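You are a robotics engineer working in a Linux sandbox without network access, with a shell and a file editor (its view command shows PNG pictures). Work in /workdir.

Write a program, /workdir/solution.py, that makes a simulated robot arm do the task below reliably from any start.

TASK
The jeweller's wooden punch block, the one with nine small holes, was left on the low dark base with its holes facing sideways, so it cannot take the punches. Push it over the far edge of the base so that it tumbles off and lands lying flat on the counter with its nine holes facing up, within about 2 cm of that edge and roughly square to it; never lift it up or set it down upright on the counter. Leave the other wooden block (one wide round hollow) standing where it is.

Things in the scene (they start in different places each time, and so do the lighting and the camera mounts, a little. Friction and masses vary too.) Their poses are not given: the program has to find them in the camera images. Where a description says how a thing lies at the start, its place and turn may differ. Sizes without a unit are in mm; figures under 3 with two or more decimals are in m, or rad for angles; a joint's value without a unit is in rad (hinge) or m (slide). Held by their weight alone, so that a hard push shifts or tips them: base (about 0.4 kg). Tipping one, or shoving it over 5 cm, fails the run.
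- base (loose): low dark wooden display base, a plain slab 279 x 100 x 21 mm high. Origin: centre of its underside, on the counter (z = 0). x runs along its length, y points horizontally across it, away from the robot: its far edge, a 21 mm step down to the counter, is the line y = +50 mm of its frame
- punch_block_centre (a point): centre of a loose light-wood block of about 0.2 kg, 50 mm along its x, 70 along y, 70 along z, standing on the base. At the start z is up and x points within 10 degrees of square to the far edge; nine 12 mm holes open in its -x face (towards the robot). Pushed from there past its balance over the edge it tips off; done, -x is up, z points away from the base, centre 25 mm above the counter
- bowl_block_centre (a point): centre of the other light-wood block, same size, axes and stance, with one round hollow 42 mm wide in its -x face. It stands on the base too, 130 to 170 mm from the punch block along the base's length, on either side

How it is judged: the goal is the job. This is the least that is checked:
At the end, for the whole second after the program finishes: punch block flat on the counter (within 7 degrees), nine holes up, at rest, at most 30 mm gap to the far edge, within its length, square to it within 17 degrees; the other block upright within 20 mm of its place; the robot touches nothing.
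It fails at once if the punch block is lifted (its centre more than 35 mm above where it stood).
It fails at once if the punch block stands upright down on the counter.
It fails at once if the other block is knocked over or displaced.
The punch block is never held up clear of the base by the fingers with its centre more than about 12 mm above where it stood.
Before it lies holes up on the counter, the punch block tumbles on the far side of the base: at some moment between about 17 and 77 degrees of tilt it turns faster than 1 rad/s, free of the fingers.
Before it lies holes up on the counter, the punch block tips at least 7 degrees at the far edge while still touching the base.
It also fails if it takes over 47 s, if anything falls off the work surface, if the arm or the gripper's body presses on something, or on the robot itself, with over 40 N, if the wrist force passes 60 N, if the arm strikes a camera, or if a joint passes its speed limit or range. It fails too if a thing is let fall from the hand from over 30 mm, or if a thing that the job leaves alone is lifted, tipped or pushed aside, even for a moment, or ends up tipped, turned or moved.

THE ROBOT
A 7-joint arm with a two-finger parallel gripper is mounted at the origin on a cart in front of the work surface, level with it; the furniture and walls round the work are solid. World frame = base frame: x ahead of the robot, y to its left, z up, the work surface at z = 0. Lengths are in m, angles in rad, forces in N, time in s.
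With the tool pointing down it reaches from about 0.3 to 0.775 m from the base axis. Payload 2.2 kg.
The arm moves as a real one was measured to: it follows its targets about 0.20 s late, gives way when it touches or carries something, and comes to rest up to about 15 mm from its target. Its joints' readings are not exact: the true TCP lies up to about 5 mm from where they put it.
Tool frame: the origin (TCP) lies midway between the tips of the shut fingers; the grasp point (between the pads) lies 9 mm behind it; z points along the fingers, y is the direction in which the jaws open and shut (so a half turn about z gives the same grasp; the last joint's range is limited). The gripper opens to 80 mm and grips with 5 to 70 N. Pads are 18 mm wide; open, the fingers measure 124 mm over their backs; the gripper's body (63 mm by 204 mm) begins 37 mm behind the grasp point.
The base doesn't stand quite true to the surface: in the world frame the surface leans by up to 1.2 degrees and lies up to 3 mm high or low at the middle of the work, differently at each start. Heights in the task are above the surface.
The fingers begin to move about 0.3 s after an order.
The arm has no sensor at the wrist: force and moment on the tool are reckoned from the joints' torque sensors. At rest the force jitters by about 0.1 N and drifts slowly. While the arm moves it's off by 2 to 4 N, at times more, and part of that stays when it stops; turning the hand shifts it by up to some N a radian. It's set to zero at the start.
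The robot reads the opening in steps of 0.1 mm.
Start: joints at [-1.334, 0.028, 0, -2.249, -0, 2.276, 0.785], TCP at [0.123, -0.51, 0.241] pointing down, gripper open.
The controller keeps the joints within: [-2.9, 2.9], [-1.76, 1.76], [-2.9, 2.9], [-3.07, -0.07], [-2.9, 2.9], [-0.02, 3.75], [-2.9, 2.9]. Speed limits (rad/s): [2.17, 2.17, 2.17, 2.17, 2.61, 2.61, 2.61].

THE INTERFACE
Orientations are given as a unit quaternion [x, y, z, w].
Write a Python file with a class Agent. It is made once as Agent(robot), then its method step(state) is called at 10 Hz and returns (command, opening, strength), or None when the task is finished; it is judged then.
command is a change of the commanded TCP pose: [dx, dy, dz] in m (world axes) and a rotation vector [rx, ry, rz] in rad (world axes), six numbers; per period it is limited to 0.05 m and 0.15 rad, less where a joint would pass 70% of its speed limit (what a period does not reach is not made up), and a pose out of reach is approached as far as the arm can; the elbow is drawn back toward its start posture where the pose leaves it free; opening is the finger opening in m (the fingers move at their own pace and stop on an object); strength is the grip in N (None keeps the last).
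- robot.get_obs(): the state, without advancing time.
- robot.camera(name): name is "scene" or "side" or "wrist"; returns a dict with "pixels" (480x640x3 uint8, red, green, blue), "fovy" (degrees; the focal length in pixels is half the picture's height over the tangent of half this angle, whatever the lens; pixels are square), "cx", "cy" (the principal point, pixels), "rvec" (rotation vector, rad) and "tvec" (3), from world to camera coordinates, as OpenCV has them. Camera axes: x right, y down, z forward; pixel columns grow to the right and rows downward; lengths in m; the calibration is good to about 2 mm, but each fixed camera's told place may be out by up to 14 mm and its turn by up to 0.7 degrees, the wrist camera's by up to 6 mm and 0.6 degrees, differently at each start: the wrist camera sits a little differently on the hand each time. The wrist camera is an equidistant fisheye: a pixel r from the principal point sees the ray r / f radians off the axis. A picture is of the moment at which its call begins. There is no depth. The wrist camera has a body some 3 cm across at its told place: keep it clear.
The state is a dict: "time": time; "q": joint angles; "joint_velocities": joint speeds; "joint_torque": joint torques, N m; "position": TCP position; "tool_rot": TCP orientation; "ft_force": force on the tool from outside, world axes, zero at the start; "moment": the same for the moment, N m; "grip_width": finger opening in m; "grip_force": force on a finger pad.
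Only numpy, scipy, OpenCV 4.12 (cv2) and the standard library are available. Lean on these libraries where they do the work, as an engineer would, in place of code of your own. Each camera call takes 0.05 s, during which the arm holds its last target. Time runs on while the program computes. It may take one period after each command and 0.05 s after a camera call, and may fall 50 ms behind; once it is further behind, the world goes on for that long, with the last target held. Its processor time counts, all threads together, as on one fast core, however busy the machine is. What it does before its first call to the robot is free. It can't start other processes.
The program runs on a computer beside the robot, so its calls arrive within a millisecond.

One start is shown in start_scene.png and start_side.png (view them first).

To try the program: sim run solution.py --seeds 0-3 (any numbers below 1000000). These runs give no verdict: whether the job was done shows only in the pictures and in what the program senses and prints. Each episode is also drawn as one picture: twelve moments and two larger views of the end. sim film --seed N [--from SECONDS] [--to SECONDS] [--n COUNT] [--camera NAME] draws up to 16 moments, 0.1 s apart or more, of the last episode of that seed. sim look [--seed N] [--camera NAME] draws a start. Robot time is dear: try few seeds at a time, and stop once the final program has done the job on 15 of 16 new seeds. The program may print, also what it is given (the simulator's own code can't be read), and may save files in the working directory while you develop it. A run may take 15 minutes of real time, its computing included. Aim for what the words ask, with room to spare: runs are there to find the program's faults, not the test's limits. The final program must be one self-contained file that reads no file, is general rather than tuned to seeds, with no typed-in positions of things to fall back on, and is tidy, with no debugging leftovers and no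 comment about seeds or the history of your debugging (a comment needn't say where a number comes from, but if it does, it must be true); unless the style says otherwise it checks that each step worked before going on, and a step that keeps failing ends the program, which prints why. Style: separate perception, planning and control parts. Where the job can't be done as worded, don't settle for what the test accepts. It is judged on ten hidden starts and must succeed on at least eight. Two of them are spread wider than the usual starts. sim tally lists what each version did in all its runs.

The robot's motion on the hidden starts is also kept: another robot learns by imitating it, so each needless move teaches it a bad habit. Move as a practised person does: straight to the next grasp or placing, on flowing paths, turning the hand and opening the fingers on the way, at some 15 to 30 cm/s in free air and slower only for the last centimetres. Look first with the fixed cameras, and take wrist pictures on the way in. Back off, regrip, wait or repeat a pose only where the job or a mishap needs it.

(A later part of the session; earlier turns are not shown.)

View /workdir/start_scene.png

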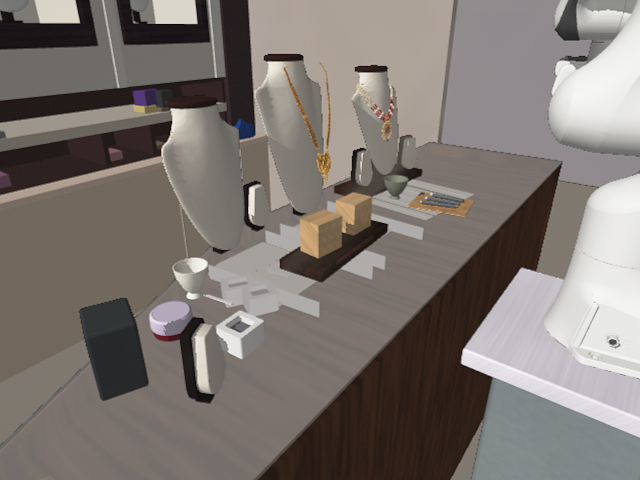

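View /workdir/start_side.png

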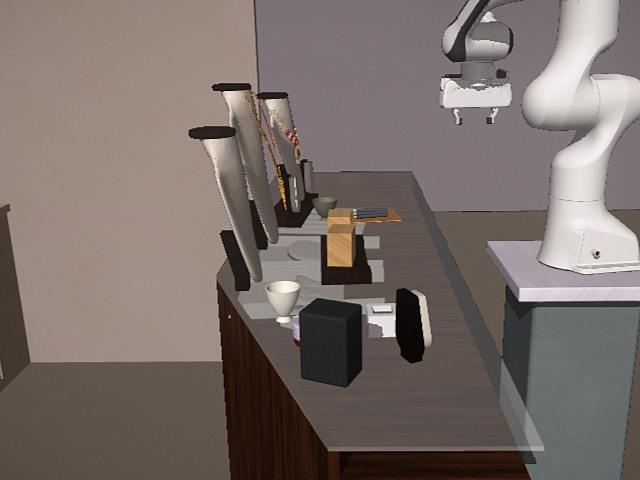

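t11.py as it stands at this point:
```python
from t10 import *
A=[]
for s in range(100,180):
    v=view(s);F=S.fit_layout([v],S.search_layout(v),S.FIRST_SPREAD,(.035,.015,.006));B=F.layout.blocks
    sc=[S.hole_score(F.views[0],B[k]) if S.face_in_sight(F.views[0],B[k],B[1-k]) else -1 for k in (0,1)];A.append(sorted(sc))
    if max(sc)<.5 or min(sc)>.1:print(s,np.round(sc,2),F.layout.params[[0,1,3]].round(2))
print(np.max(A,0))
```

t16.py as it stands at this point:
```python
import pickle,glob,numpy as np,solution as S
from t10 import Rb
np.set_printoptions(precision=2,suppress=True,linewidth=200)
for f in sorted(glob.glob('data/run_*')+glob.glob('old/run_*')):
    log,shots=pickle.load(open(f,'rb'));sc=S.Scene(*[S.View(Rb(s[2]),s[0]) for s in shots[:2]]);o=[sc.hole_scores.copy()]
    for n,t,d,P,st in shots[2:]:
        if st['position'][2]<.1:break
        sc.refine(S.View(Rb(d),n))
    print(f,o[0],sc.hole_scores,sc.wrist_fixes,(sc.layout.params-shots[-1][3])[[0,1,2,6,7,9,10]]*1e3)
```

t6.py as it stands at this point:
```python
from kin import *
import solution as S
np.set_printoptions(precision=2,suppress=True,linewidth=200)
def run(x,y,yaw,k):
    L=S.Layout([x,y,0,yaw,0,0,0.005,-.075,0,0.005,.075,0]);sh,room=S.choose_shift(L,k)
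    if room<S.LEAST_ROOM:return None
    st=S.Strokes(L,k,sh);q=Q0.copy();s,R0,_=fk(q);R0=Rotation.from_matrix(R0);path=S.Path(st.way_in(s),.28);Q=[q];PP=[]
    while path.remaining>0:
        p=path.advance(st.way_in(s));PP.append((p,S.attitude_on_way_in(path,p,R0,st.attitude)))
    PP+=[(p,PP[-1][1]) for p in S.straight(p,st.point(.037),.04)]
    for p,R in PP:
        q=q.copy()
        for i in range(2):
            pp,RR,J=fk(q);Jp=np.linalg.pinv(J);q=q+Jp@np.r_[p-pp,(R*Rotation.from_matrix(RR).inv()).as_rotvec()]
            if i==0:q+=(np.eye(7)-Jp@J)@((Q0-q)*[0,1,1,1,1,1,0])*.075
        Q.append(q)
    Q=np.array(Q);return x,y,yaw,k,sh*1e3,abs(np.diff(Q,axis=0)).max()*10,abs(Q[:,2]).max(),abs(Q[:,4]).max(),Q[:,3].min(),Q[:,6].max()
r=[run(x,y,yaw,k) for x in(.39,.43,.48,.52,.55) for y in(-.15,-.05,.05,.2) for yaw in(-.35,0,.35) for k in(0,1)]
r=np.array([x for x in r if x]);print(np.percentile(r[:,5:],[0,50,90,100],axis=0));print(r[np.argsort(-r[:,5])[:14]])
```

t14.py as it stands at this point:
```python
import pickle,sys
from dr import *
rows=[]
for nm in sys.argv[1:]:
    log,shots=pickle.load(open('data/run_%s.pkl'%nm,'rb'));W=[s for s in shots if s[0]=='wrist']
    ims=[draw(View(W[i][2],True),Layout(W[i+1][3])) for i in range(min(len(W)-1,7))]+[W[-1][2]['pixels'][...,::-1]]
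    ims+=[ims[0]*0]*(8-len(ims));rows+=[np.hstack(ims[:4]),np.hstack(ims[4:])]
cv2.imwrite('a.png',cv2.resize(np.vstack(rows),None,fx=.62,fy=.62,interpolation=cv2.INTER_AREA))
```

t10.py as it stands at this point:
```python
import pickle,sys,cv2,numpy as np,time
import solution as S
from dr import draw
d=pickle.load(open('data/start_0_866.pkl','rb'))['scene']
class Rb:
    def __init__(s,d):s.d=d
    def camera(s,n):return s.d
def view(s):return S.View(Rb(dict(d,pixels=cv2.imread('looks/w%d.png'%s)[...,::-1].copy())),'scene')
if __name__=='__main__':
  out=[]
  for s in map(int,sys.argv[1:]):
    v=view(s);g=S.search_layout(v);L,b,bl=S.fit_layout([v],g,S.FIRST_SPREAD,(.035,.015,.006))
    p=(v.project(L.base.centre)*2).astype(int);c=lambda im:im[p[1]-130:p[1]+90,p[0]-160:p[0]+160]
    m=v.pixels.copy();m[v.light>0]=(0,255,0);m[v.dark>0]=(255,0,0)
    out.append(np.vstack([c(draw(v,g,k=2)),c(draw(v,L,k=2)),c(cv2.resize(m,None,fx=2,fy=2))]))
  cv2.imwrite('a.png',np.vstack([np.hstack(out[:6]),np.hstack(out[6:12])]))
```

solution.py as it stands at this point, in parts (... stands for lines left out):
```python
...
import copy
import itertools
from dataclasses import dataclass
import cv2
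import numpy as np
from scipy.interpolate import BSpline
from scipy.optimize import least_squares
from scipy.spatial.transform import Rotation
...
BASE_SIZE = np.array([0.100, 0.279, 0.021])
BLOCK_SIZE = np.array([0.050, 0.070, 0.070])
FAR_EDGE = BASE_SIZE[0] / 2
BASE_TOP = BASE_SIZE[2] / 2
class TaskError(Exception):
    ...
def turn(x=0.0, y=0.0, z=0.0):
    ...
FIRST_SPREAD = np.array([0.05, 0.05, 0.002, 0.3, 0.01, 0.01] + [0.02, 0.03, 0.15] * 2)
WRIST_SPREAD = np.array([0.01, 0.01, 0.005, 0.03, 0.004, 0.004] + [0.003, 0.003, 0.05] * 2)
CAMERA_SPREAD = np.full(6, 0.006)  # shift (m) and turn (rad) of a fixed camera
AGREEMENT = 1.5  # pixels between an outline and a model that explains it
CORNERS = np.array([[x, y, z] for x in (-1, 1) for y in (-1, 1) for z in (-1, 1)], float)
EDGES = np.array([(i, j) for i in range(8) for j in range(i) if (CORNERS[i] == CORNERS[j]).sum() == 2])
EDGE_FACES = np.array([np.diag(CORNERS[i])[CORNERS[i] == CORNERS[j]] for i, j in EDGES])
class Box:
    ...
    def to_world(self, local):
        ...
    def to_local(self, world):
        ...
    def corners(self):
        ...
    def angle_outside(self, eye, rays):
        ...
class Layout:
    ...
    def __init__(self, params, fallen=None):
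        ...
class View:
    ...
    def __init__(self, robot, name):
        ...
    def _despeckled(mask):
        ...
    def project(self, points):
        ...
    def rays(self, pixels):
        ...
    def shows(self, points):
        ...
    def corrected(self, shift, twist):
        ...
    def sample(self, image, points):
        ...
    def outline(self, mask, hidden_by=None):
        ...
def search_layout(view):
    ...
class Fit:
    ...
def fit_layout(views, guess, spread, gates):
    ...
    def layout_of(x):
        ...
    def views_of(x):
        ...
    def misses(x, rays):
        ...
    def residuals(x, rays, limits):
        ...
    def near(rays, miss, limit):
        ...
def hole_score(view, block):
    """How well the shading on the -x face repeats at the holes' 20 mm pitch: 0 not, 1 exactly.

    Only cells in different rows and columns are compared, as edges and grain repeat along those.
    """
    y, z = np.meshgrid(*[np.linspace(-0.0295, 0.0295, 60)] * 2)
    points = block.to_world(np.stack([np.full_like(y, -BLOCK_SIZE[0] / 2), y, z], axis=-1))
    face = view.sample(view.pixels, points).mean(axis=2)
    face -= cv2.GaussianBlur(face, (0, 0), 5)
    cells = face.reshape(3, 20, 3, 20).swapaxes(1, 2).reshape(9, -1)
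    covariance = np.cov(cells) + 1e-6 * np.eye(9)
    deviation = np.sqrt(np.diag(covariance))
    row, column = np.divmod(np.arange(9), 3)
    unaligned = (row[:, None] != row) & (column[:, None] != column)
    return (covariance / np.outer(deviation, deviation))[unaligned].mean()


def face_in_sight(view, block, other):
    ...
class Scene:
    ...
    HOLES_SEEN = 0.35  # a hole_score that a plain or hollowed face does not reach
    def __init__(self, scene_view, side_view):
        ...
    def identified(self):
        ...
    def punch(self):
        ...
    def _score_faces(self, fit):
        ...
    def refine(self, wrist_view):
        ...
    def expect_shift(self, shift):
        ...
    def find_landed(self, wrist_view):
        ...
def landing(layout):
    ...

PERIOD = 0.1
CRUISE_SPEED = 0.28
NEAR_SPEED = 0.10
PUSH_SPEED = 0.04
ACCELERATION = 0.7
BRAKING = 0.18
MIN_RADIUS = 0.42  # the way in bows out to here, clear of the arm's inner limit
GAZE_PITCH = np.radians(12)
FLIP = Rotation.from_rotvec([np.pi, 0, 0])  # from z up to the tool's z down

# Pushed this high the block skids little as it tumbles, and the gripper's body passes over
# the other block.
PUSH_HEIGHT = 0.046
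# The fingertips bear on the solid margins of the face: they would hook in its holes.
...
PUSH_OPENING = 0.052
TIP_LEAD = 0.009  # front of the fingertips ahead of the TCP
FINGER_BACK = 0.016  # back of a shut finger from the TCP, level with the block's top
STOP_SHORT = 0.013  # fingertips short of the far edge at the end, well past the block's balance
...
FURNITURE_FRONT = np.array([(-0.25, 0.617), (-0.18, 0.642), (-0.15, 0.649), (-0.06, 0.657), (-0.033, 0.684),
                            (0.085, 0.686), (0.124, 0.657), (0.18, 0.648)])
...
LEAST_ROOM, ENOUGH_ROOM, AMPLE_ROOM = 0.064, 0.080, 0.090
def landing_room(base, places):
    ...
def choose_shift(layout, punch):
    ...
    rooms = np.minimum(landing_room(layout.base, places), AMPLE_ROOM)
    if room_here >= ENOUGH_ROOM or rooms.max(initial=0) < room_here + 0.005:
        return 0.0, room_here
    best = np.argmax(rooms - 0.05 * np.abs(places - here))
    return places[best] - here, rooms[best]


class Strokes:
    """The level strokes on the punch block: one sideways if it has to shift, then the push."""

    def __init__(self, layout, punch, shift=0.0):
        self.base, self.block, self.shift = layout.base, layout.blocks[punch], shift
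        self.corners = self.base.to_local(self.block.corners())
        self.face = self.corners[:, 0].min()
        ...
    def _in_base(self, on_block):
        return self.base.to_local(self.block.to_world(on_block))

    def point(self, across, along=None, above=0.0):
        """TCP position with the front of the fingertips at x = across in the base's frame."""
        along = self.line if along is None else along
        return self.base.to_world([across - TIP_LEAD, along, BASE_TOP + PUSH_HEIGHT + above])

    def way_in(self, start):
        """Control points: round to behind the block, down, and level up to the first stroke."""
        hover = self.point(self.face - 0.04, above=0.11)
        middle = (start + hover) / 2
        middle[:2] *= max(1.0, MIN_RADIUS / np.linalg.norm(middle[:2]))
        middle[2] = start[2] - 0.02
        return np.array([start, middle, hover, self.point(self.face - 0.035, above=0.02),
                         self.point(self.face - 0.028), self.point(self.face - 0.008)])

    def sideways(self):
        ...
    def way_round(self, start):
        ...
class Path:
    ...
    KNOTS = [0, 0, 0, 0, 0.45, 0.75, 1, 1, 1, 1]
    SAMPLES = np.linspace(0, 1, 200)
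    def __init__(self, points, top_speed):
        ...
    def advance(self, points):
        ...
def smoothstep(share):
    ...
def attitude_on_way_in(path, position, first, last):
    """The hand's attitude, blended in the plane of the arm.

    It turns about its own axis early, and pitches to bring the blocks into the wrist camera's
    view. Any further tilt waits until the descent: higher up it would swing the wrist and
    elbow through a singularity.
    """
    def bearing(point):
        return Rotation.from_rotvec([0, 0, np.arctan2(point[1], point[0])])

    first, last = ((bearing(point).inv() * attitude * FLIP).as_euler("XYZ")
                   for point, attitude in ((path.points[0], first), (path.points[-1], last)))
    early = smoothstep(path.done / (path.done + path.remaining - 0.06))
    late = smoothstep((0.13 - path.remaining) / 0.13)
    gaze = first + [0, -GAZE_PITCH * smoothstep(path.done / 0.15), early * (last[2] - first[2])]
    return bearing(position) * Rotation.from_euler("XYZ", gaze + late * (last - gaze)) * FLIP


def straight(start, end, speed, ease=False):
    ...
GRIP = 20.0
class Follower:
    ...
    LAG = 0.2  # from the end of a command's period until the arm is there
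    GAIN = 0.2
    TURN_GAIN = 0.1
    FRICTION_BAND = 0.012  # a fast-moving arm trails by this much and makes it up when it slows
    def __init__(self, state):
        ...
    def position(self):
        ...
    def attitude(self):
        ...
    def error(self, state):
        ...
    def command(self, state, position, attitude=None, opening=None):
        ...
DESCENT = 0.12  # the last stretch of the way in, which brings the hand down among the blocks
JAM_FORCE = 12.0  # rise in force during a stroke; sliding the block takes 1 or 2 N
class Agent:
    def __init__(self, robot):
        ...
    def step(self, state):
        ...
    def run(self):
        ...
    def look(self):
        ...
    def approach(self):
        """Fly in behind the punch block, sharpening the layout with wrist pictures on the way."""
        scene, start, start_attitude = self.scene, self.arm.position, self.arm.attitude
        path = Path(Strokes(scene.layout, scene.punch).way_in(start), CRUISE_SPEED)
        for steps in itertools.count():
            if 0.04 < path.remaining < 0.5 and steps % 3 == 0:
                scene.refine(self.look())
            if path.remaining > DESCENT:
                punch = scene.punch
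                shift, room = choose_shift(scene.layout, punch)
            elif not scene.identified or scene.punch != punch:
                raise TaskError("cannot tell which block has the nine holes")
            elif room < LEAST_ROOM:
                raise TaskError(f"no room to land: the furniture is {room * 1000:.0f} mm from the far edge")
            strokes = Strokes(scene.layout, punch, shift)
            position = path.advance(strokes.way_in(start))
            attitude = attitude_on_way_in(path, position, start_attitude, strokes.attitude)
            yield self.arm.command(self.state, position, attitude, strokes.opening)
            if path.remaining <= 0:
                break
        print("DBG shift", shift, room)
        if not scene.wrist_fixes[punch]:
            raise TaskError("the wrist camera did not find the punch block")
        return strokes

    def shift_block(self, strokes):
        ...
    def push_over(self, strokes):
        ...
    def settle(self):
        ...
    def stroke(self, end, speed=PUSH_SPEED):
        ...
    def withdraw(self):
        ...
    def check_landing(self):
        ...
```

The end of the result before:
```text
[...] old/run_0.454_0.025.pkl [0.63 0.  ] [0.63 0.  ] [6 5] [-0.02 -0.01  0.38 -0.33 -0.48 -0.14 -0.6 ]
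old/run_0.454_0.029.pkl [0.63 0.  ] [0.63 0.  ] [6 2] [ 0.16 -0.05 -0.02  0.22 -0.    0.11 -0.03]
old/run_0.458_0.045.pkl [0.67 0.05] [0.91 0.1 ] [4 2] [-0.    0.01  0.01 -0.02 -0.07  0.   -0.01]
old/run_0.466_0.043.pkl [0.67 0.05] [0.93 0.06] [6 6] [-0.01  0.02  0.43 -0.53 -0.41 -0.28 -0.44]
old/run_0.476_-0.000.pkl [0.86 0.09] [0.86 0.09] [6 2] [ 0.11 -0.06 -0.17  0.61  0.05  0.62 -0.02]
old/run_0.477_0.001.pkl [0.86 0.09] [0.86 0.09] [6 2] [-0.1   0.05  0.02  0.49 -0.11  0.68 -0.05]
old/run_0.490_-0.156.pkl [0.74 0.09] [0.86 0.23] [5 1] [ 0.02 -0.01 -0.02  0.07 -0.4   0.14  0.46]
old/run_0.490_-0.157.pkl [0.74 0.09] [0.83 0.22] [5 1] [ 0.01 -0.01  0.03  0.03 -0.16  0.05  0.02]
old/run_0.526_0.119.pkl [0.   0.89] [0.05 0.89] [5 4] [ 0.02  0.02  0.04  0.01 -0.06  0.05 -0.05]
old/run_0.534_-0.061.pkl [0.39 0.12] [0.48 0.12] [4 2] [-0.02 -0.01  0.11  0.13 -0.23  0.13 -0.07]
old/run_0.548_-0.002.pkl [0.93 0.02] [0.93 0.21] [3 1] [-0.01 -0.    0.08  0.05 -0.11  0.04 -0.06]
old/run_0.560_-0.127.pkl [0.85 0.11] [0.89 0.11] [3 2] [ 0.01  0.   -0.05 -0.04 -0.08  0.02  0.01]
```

```bash
cd /workdir; python3 - <<'E'
exec(open('ed.py').read())
rep("    cells = face.reshape","    face = np.tanh(face / (2 * np.median(np.abs(face)) + 0.1))  # so that a shadow's edge cannot dominate\n    cells = face.reshape")
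between("    def way_in(","        middle = (start",'''    def way_in(self, start, inspect):
        """Control points: round to behind the block, down, and level up to the first stroke.

        To inspect the blocks' faces, the way passes further behind them.
        """
        hover = self.point(self.face - 0.12, 0.0, 0.11) if inspect else self.point(self.face - 0.04, above=0.11)
        hover = pushed_out(hover, MIN_RADIUS)
''')
between("        middle = (start + hover)","        middle[2]","        middle = pushed_out((start + hover) / 2, SWEEP_RADIUS)\n")
rep("class Strokes:",'''def pushed_out(point, radius):
    """The point, moved if need be to at least this distance from the robot's axis."""
    return point * np.array([max(1.0, radius / np.linalg.norm(point[:2]))] * 2 + [1.0])


class Strokes:''')
rep("MIN_RADIUS = 0.42  # the way in bows out to here, clear of the arm's inner limit","MIN_RADIUS = 0.33  # from the robot's axis\nSWEEP_RADIUS = 0.42  # the way in bows out to here, which keeps the elbow open")
rep("Strokes(scene.layout, scene.punch).way_in(start)","Strokes(scene.layout, scene.punch).way_in(start, not scene.identified)")
rep("strokes.way_in(start))","strokes.way_in(start, not scene.identified))")
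save()
E
python3 t11.py; python3 t16.py | cut -c1-60; sed -i 's/way_in(s)/way_in(s,False)/g' t6.py; OMP_NUM_THREADS=1 python3 t6.py | head -12
```

```text
104 [-0.07  0.23] [ 0.48 -0.02 -0.26]
111 [0.04 0.02] [0.54 0.01 0.13]
115 [-1.   -0.03] [ 0.48 -0.05  0.22]
116 [-1.    0.11] [0.53 0.11 0.33]
117 [0.61 0.15] [ 0.56  0.01 -0.08]
121 [0.83 0.1 ] [ 0.55 -0.11  0.06]
127 [0.19 0.67] [ 0.51 -0.01  0.32]
128 [0.22 0.87] [ 0.57  0.09 -0.07]
135 [0.02 0.44] [ 0.51 -0.02  0.36]
136 [0.68 0.11] [ 0.45 -0.14 -0.08]
139 [0.82 0.1 ] [ 0.46  0.13 -0.31]
142 [-1 -1] [ 0.44 -0.16  0.33]
143 [0.61 0.14] [0.44 0.14 0.13]
146 [ 0.38 -0.04] [ 0.5  -0.1  -0.11]
150 [0.1  0.75] [ 0.43  0.04 -0.09]
151 [0.04 0.42] [ 0.55 -0.13  0.15]
155 [0.77 0.12] [0.54 0.09 0.12]
160 [0.2  0.84] [ 0.46 -0.02  0.1 ]
163 [-1.   -0.08] [ 0.45 -0.04  0.21]
165 [-1.    0.05] [0.53 0.03 0.32]
166 [0.23 0.78] [ 0.5  -0.12 -0.18]
174 [0.12 0.73] [ 0.39  0.22 -0.04]
175 [0.21 0.87] [ 0.48 -0.05 -0.32]
178 [-1.   -0.04] [ 0.55 -0.06  0.19]
[0.22921287 0.90791789]
data/run_0.441_-0.164.pkl [0. 0.] [0.02 0.55] [3 4] [-0.02 -
data/run_0.462_-0.047.pkl [0.04 0.83] [0.04 0.83] [6 4] [ 0.
data/run_0.502_-0.170.pkl [0.   0.75] [0.09 0.75] [3 3] [ -0
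data/run_0.529_0.098.pkl [0.  0.1] [0.54 0.1 ] [3 0] [11.05 
data/run_0.551_-0.001.pkl [0.92 0.02] [0.92 0.02] [3 1] [ -2
data/run_0.553_0.003.pkl [0.87 0.15] [0.87 0.15] [3 2] [ 0.3
old/run_0.433_0.184.pkl [0.   0.85] [0.   0.85] [5 5] [ 0.01
old/run_0.433_0.185.pkl [0.   0.85] [0.   0.85] [5 4] [ 0.01
old/run_0.454_0.025.pkl [0.58 0.  ] [0.58 0.  ] [6 5] [-0.02
old/run_0.454_0.029.pkl [0.58 0.  ] [0.58 0.  ] [6 2] [ 0.16
old/run_0.458_0.045.pkl [0.73 0.06] [0.91 0.13] [4 2] [-0.  
old/run_0.466_0.043.pkl [0.73 0.06] [0.94 0.07] [6 6] [-0.01
old/run_0.476_-0.000.pkl [0.87 0.09] [0.87 0.09] [6 2] [ 0.1
old/run_0.477_0.001.pkl [0.87 0.09] [0.87 0.09] [6 2] [-0.1 
old/run_0.490_-0.156.pkl [0.75 0.12] [0.91 0.22] [5 1] [ 0.0
old/run_0.490_-0.157.pkl [0.75 0.12] [0.89 0.22] [5 1] [ 0.0
old/run_0.526_0.119.pkl [0.  0.9] [0.06 0.9 ] [5 4] [ 0.02  
old/run_0.534_-0.061.pkl [0.42 0.12] [0.52 0.14] [4 2] [-0.0
old/run_0.548_-0.002.pkl [0.92 0.02] [0.93 0.17] [3 1] [-0.0
old/run_0.560_-0.127.pkl [0.81 0.1 ] [0.88 0.1 ] [3 2] [ 0.0
[[ 0.9   0.11  0.06 -3.13  0.79]
 [ 1.    0.35  0.26 -2.91  0.95]
 [ 1.43  0.49  0.67 -2.77  1.83]
 [ 2.    0.55  0.89 -2.5   2.28]]
[[  0.52   0.05   0.     1.     0.     2.     0.42   0.89  -2.88   1.81]
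 [  0.52   0.2    0.     0.     0.     2.     0.42   0.89  -2.88   1.81]
 [  0.39   0.2   -0.35   0.     0.     1.86   0.52   0.46  -3.13   1.91]
 [  0.55   0.05  -0.35   0.     0.     1.83   0.41   0.76  -2.83   1.77]
 [  0.55   0.2   -0.35   0.     0.     1.82   0.48   0.83  -2.88   2.15]
 [  0.55  -0.05  -0.35   0.   -26.5    1.72   0.38   0.8   -2.79   1.74]
 [  0.52  -0.05  -0.35   1.     0.     1.64   0.43   0.78  -2.83   1.88]
 [  0.43   0.2   -0.35   0.     0.     1.61   0.5    0.44  -3.04   1.85]
```

```bash
cd /workdir; python3 - <<'E'
exec(open('ed.py').read())
rep("    gaze = first + [0, -GAZE_PITCH * smoothstep(path.done / 0.15), early","""    pitch = np.interp(np.linalg.norm(position[:2]), [MIN_RADIUS, SWEEP_RADIUS], GAZE_PITCH)
    gaze = first + [0, -pitch * smoothstep(path.done / 0.15), early""")
rep("GAZE_PITCH = np.radians(12)","GAZE_PITCH = np.radians([3, 12])  # at these two radii")
save()
E
OMP_NUM_THREADS=1 python3 t6.py | head -4; mv data/run_* old/; cat solution.py logtail.py > dev.py; sim run dev.py --seeds 104,111,115,116,142,146,162,163 | grep -v drawn
```

```text
[[ 0.9   0.14  0.06 -3.04  0.79]
 [ 1.    0.37  0.25 -2.85  0.95]
 [ 1.48  0.51  0.67 -2.77  1.83]
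 [ 2.02  0.58  0.9  -2.5   2.29]]
seed 104: ran (8.23 s, 0.13 s of it while the program computed)
  peaks (forces smoothed over 0.04 s; joint_speed as a share of its limit): {'wrist_N': 1.41, 'joint_speed': 0.46}
  printed:
    first [0.467, -0.017, 0.0, -0.262, 0.009, 0.016, 0.015, -0.08, 0.009, 0.01, 0.084, 0.081] [0.   0.58]
    DBG shift 0.0 0.14236710266383962
    The punch block lies holes up, 16 mm from the far edge and 7 degrees off square.
    0.473_-0.014 [0.473, -0.014, 0.002, -0.24, -0.015, 0.014, 0.013, -0.08, -0.004, 0.01, 0.082, 0.059] edge [0.542 0.053] evid [0.07 0.58] fixes [6 4] cpu 0.065 q3 0.57 q5 0.35 q4 -2.85
seed 111: ran (8.22 s, 0.12 s of it while the program computed)
  peaks (forces smoothed over 0.04 s; joint_speed as a share of its limit): {'wrist_N': 2.3, 'joint_speed': 0.48}
  printed:
    first [0.539, -0.004, 0.001, 0.102, -0.005, 0.006, 0.004, -0.074, 0.069, -0.009, 0.037, -0.087] [0.05 0.09]
    DBG shift 0.0 0.09588204655127038
    The punch block lies holes up, 7 mm from the far edge and 1 degrees off square.
    0.544_0.002 [0.544, 0.002, 0.007, 0.138, -0.021, -0.009, 0.003, -0.071, 0.044, -0.008, 0.035, -0.032] edge [0.588 0.044] evid [0.05 0.67] fixes [3 3] cpu 0.053 q3 0.41 q5 0.28 q4 -2.86
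seed 115: ran (3.73 s, 0.12 s of it while the program computed)
  peaks (forces smoothed over 0.04 s; joint_speed as a share of its limit): {'wrist_N': 1.47, 'joint_speed': 0.41}
  printed:
    first [0.478, -0.069, 0.0, 0.225, -0.007, -0.005, 0.007, -0.073, 0.176, 0.002, 0.087, -0.107] [0. 0.]
    Stopped: cannot tell which block has the nine holes.
    0.478_-0.069 [0.478, -0.069, 0.0, 0.225, -0.007, -0.005, 0.007, -0.073, 0.176, 0.002, 0.087, -0.107] edge [ 0.543 -0.129] evid [0. 0.] fixes [0 0] cpu 0.048 q3 0.20 q5 0.13 q4 -2.90
seed 116: ran (4.23 s, 0.12 s of it while the program computed)
  peaks (forces smoothed over 0.04 s; joint_speed as a share of its limit): {'wrist_N': 1.48, 'joint_speed': 0.4}
  printed:
    first [0.529, 0.098, 0.0, 0.313, 0.001, 0.0, -0.007, -0.059, 0.215, 0.01, 0.076, -0.05] [0.  0.1]
    Stopped: cannot tell which block has the nine holes.
    0.529_0.098 [0.529, 0.098, 0.0, 0.313, 0.001, 0.0, -0.007, -0.059, 0.215, 0.01, 0.076, -0.05] edge [0.594 0.057] evid [0.  0.1] fixes [0 0] cpu 0.048 q3 0.35 q5 0.24 q4 -2.89
seed 142: ran (3.46 s, 0.16 s of it while the program computed)
  peaks (forces smoothed over 0.04 s; joint_speed as a share of its limit): {'wrist_N': 1.22, 'joint_speed': 0.43}
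  printed:
    first [0.447, -0.16, -0.001, 0.333, 0.001, 0.003, 0.009, -0.066, 0.036, 0.004, 0.04, 0.161] [0. 0.]
    Stopped: cannot tell which block has the nine holes.
    0.436_-0.154 [0.436, -0.154, -0.009, 0.334, 0.003, 0.003, 0.008, -0.072, 0.068, 0.004, 0.038, 0.145] edge [ 0.506 -0.205] evid [0.01 0.  ] fixes [1 1] cpu 0.054 q3 0.10 q5 0.07 q4 -2.88
seed 146: ran (7.84 s, 0.14 s of it while the program computed)
  peaks (forces smoothed over 0.04 s; joint_speed as a share of its limit): {'wrist_N': 1.43, 'joint_speed': 0.37}
  printed:
    first [0.509, -0.085, -0.0, -0.088, 0.006, 0.008, -0.0, -0.073, 0.148, 0.003, 0.076, -0.057] [0.42 0.  ]
    DBG shift 0.0 0.0949943666274637
    The punch block lies holes up, 22 mm from the far edge and 7 degrees off square.
    0.504_-0.090 [0.504, -0.09, -0.001, -0.099, -0.023, 0.008, -0.0, -0.076, 0.108, 0.002, 0.067, -0.043] edge [ 0.546 -0.17 ] evid [0.79 0.2 ] fixes [3 2] cpu 0.058 q3 0.27 q5 0.10 q4 -2.77
seed 162: ran (7.54 s, 0.14 s of it while the program computed)
  peaks (forces smoothed over 0.04 s; joint_speed as a share of its limit): {'wrist_N': 1.42, 'joint_speed': 0.39}
  printed:
    first [0.488, -0.161, 0.001, 0.219, -0.002, -0.006, 0.012, -0.074, 0.075, 0.011, 0.089, -0.06] [0.   0.75]
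    DBG shift 0.0 0.11786113493577062
    The punch block lies holes up, 24 mm from the far edge and 8 degrees off square.
    0.506_-0.168 [0.506, -0.168, -0.001, 0.233, -0.023, 0.004, 0.01, -0.078, 0.072, 0.01, 0.085, -0.071] edge [ 0.535 -0.073] evid [0.04 0.9 ] fixes [4 3] cpu 0.051 q3 0.28 q5 0.14 q4 -2.83
seed 163: ran (8.12 s, 0.12 s of it while the program computed)
  peaks (forces smoothed over 0.04 s; joint_speed as a share of its limit): {'wrist_N': 1.44, 'joint_speed': 0.39}
  printed:
    first [0.456, -0.048, 0.0, 0.205, 0.005, 0.008, -0.01, -0.064, 0.11, 0.009, 0.082, 0.128] [0.69 0.  ]
    DBG shift 0.0 0.14175020911077288
    The punch block lies holes up, 21 mm from the far edge and 10 degrees off square.
    0.449_-0.048 [0.449, -0.048, -0.001, 0.23, -0.008, 0.015, -0.011, -0.063, 0.102, 0.009, 0.081, 0.096] edge [ 0.512 -0.097] evid [0.96 0.1 ] fixes [4 2] cpu 0.049 q3 0.24 q5 0.13 q4 -2.86
8 run
```

```bash
cd /workdir; python3 t14.py 0.478_-0.069 0.529_0.098 0.436_-0.154; cat > t17.py <<'E'
import pickle,sys,numpy as np,solution as S
from t10 import Rb
np.set_printoptions(precision=3,suppress=True,linewidth=200)
for nm in sys.argv[1:]:
    log,shots=pickle.load(open('data/run_%s.pkl'%nm,'rb'));print(nm)
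    for n,t,d,P,st in shots[2:]:
        v=S.View(Rb(d),n);F=S.fit_layout([v],S.Layout(P),S.WRIST_SPREAD,(.025,.008,.003));B=F.layout.blocks
        print('%.2f'%t,st['position'],[v.shows(b.centre) for b in B],round(F.base_support,2),F.block_support,[(S.face_in_sight(v,B[k],B[1-k]),round(S.hole_score(v,B[k]),2)) for k in (0,1)])
E
python3 t17.py 0.478_-0.069 0.529_0.098 0.436_-0.154
```

View /workdir/a.png

```text
0.478_-0.069
0.82 [ 0.174 -0.468  0.225] [False, True] 0.19 [0.051 0.   ] [(False, np.float64(0.05)), (True, np.float64(0.01))]
1.18 [ 0.219 -0.387  0.216] [False, False] 0.25 [0. 0.] [(False, np.float64(0.0)), (False, np.float64(-0.25))]
1.52 [ 0.256 -0.311  0.205] [False, False] 0.29 [0. 0.] [(False, np.float64(0.09)), (False, np.float64(0.0))]
1.88 [ 0.294 -0.236  0.19 ] [True, False] 0.24 [0.067 0.   ] [(True, np.float64(0.15)), (False, np.float64(0.07))]
2.23 [ 0.33  -0.169  0.174] [False, True] 0.39 [0.038 0.024] [(True, np.float64(-0.02)), (np.False_, np.float64(0.24))]
2.38 [ 0.347 -0.148  0.162] [True, True] 0.42 [0.09  0.029] [(True, np.float64(0.92)), (np.False_, np.float64(0.08))]
0.529_0.098
1.43 [ 0.264 -0.315  0.214] [False, False] 0.0 [0. 0.] [(False, np.float64(0.0)), (False, np.float64(0.0))]
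1.77 [ 0.3   -0.239  0.205] [False, False] 0.05 [0. 0.] [(False, np.float64(0.0)), (False, np.float64(0.0))]
2.12 [ 0.332 -0.161  0.194] [False, False] 0.22 [0.103 0.   ] [(False, np.float64(0.07)), (False, np.float64(0.0))]
2.48 [ 0.357 -0.082  0.185] [False, False] 0.23 [0.061 0.069] [(True, np.float64(0.05)), (False, np.float64(0.1))]
2.83 [ 0.38  -0.017  0.164] [False, False] 0.35 [0.07  0.049] [(False, np.float64(0.05)), (True, np.float64(0.01))]
2.83 [ 0.38  -0.017  0.164] [False, False] 0.36 [0.065 0.036] [(True, np.float64(0.15)), (True, np.float64(-0.01))]
0.436_-0.154
0.56 [ 0.129 -0.506  0.238] [True, True] 0.23 [0.187 0.15 ] [(True, np.float64(0.01)), (True, np.float64(-0.08))]
0.91 [ 0.169 -0.464  0.224] [False, True] 0.37 [0.044 0.059] [(False, np.float64(0.07)), (True, np.float64(0.42))]
1.26 [ 0.212 -0.383  0.209] [False, False] 0.4 [0.031 0.   ] [(False, np.float64(-0.15)), (False, np.float64(-0.22))]
1.61 [ 0.251 -0.309  0.191] [True, False] 0.26 [0.083 0.025] [(True, np.float64(-0.02)), (True, np.float64(-0.08))]
1.96 [ 0.295 -0.248  0.17 ] [False, True] 0.36 [0.051 0.077] [(True, np.float64(0.08)), (True, np.float64(0.21))]
2.11 [ 0.315 -0.231  0.155] [False, True] 0.44 [0.072 0.099] [(True, np.float64(-0.06)), (True, np.float64(0.11))]
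```

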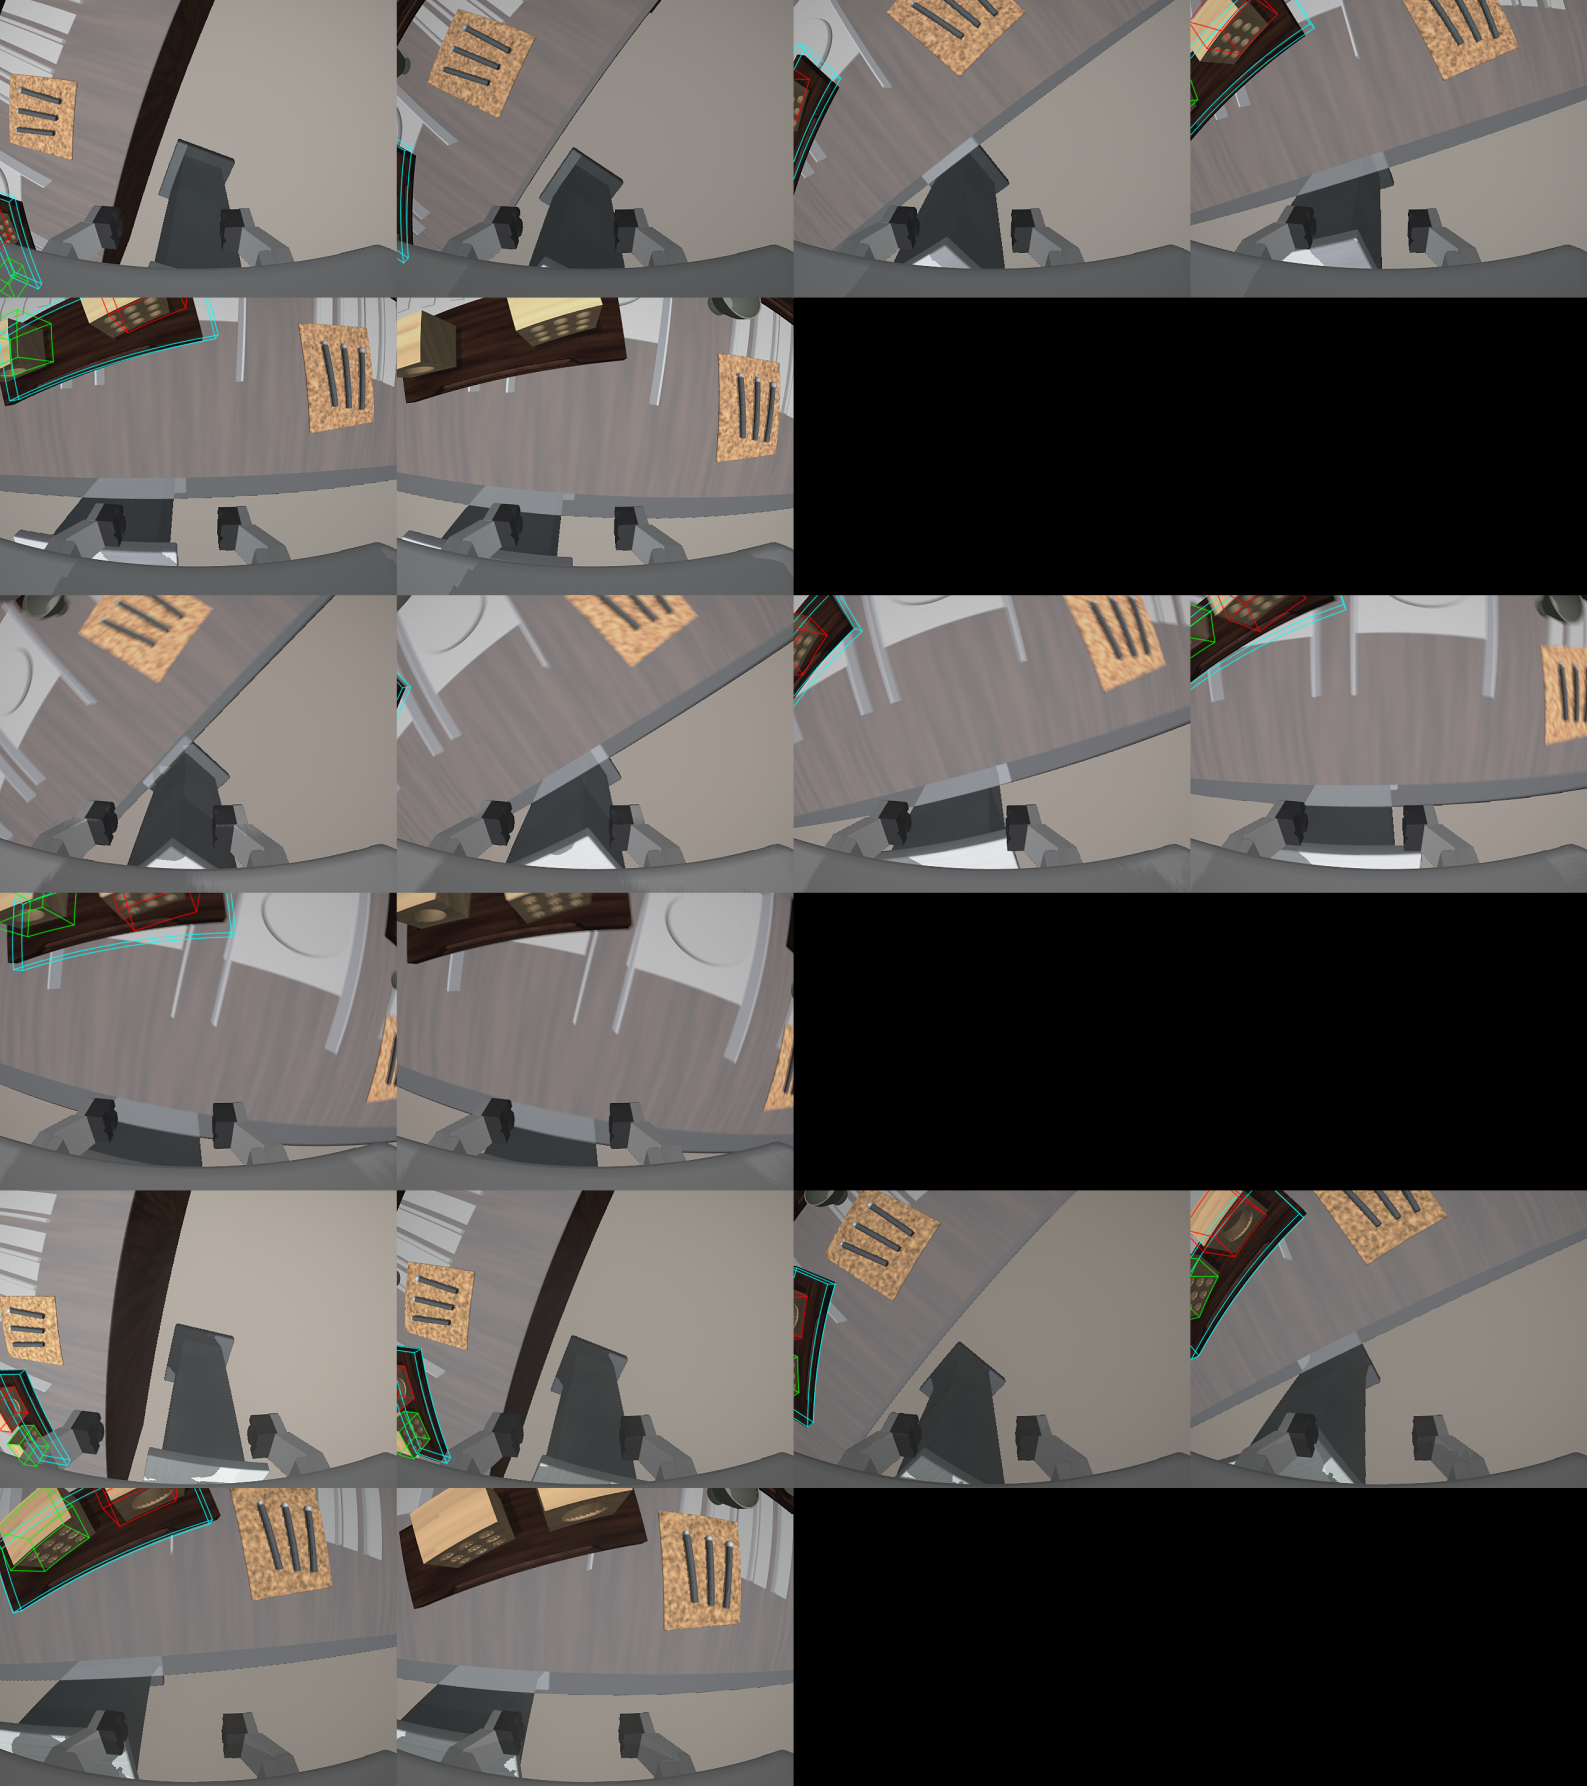

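```bash
cd /workdir; cat > t18.py <<'E'
import pickle,glob,numpy as np,cv2,solution as S
from t10 import Rb
np.set_printoptions(precision=0,suppress=True,linewidth=200)
H={}
for f in sorted(glob.glob('data/run_*')+glob.glob('old/run_*')):
    log,shots=pickle.load(open(f,'rb'));L=S.Layout(shots[-1][3]);W=[];D=[]
    for n,t,d,P,st in shots[2:]:
        if st['position'][2]<.1:break
        v=S.View(Rb(d),n);hsv=cv2.cvtColor(cv2.GaussianBlur(v.pixels,(3,3),.7),cv2.COLOR_RGB2HSV)
        px=np.mgrid[4:636:3,4:330:3].reshape(2,-1).T;r=v.rays(px.astype(float))@v.rot
        b=np.min([x.angle_outside(v.eye,r) for x in L.blocks],0);c=L.base.angle_outside(v.eye,r);h=hsv[px[:,1],px[:,0]].astype(int);h[h[:,0]>150,0]-=180
        W.append(h[b<-.04]);D.append(h[(c<-.04)&(b>.05)])
    W,D=np.vstack(W),np.vstack(D)
    if len(W)>20 and len(D)>20:print(f,'wood',np.percentile(W,[2,98],axis=0).T.ravel(),'base',np.percentile(D,[2,50,98],axis=0).T.ravel())
E
python3 t18.py
```

```text
data/run_0.436_-0.154.pkl wood [ 15.  17.  84.  98.  57. 218.] base [  4.   8.  10.  89. 115. 131.  26.  42.  59.]
data/run_0.449_-0.048.pkl wood [ 15.  18.  80.  89.  85. 227.] base [  5.   8.  11.  65. 108. 124.  25.  34.  50.]
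data/run_0.473_-0.014.pkl wood [ 18.  23.  67.  86. 104. 241.] base [  7.   9.  13.  61.  87. 105.  46.  58.  80.]
data/run_0.478_-0.069.pkl wood [  8.  26.  69. 125.  43. 226.] base [  4.   8.  25.  12. 127. 137.  32.  45. 224.]
data/run_0.504_-0.090.pkl wood [ 15.  18.  79.  89.  88. 231.] base [  5.   8.  10.  92. 115. 125.  22.  41.  49.]
data/run_0.506_-0.168.pkl wood [ 15.  16.  83.  91. 100. 194.] base [  5.   9.  12.  92. 103. 118.  27.  33.  39.]
data/run_0.529_0.098.pkl wood [  7.  18.  77. 133.  43. 203.] base [ -4.   7. 135.   3. 120. 136.  18.  43. 175.]
data/run_0.544_0.002.pkl wood [ 15.  17.  91. 100.  88. 193.] base [  4.  10.  13.  52.  93. 127.  28.  43.  71.]
old/run_0.433_0.184.pkl wood [ 17.  27.  54.  88.  85. 240.] base [  5.   8.  11. 100. 125. 134.  29.  49.  62.]
old/run_0.433_0.185.pkl wood [ 17.  28.  52.  87.  88. 241.] base [  5.   8.  10. 102. 125. 134.  30.  52.  65.]
old/run_0.441_-0.164.pkl wood [ 16.  21.  81.  98.  65. 234.] base [  5.   9.  13.  71. 107. 130.  33.  46.  64.]
old/run_0.454_0.025.pkl wood [ 14.  16.  77.  88.  87. 214.] base [  4.   8.  11. 104. 113. 124.  32.  42.  49.]
old/run_0.454_0.029.pkl wood [ 14.  16.  77.  88.  85. 221.] base [  4.   8.  11.  93. 113. 121.  26.  42.  50.]
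old/run_0.458_0.045.pkl wood [ 16.  19.  90. 101.  89. 232.] base [  6.   9.  13.  55.  84. 127.  35.  55.  72.]
old/run_0.462_-0.047.pkl wood [ 14.  18.  78.  92. 100. 233.] base [  5.   8.  12.  51.  95. 118.  31.  51.  69.]
old/run_0.466_0.043.pkl wood [ 16.  20.  89. 100.  86. 234.] base [  6.   9.  12.  51.  77. 124.  37.  58.  73.]
old/run_0.476_-0.000.pkl wood [ 14.  28.  52.  86.  77. 235.] base [  5.   8.  10.  79. 109. 133.  39.  50.  61.]
old/run_0.477_0.001.pkl wood [ 14.  29.  49.  85.  77. 237.] base [  5.   8.  11.  79. 107. 133.  39.  50.  63.]
old/run_0.490_-0.156.pkl wood [ 16.  19.  83.  94.  75. 230.] base [  4.   8.  11.  91. 113. 127.  24.  33.  50.]
old/run_0.490_-0.157.pkl wood [ 16.  19.  83.  94.  74. 230.] base [  4.   8.  11.  92. 114. 128.  24.  33.  50.]
old/run_0.502_-0.170.pkl wood [  5.  16.   6. 112.  28. 201.] base [  6.   9.  16.  83. 101. 120.  28.  44. 208.]
old/run_0.526_0.119.pkl wood [ 17.  23.  62.  86.  79. 243.] base [  6.   8.  10. 113. 121. 128.  37.  49.  59.]
old/run_0.529_0.098.pkl wood [  8.  18.  78. 127.  44. 216.] base [  0.   7. 120.   6. 125. 135.  18.  43. 165.]
old/run_0.534_-0.061.pkl wood [ 16.  19.  79.  89.  82. 229.] base [  6.   9.  10. 111. 119. 128.  34.  43.  52.]
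old/run_0.548_-0.002.pkl wood [ 17.  20.  79.  90.  73. 228.] base [  5.   8.  10. 115. 124. 133.  31.  42.  53.]
old/run_0.551_-0.001.pkl wood [  6.  18.  81. 127.  35. 220.] base [  6.  10.  19.  81. 113. 131.  33.  51. 224.]
old/run_0.553_0.003.pkl wood [ 16.  17.  82.  93.  75. 208.] base [  5.   8.  11.  94. 107. 125.  25.  31.  45.]
old/run_0.560_-0.127.pkl wood [ 15.  19.  70.  82.  83. 234.] base [  5.   8.   9. 106. 115. 123.  34.  46.  61.]
```

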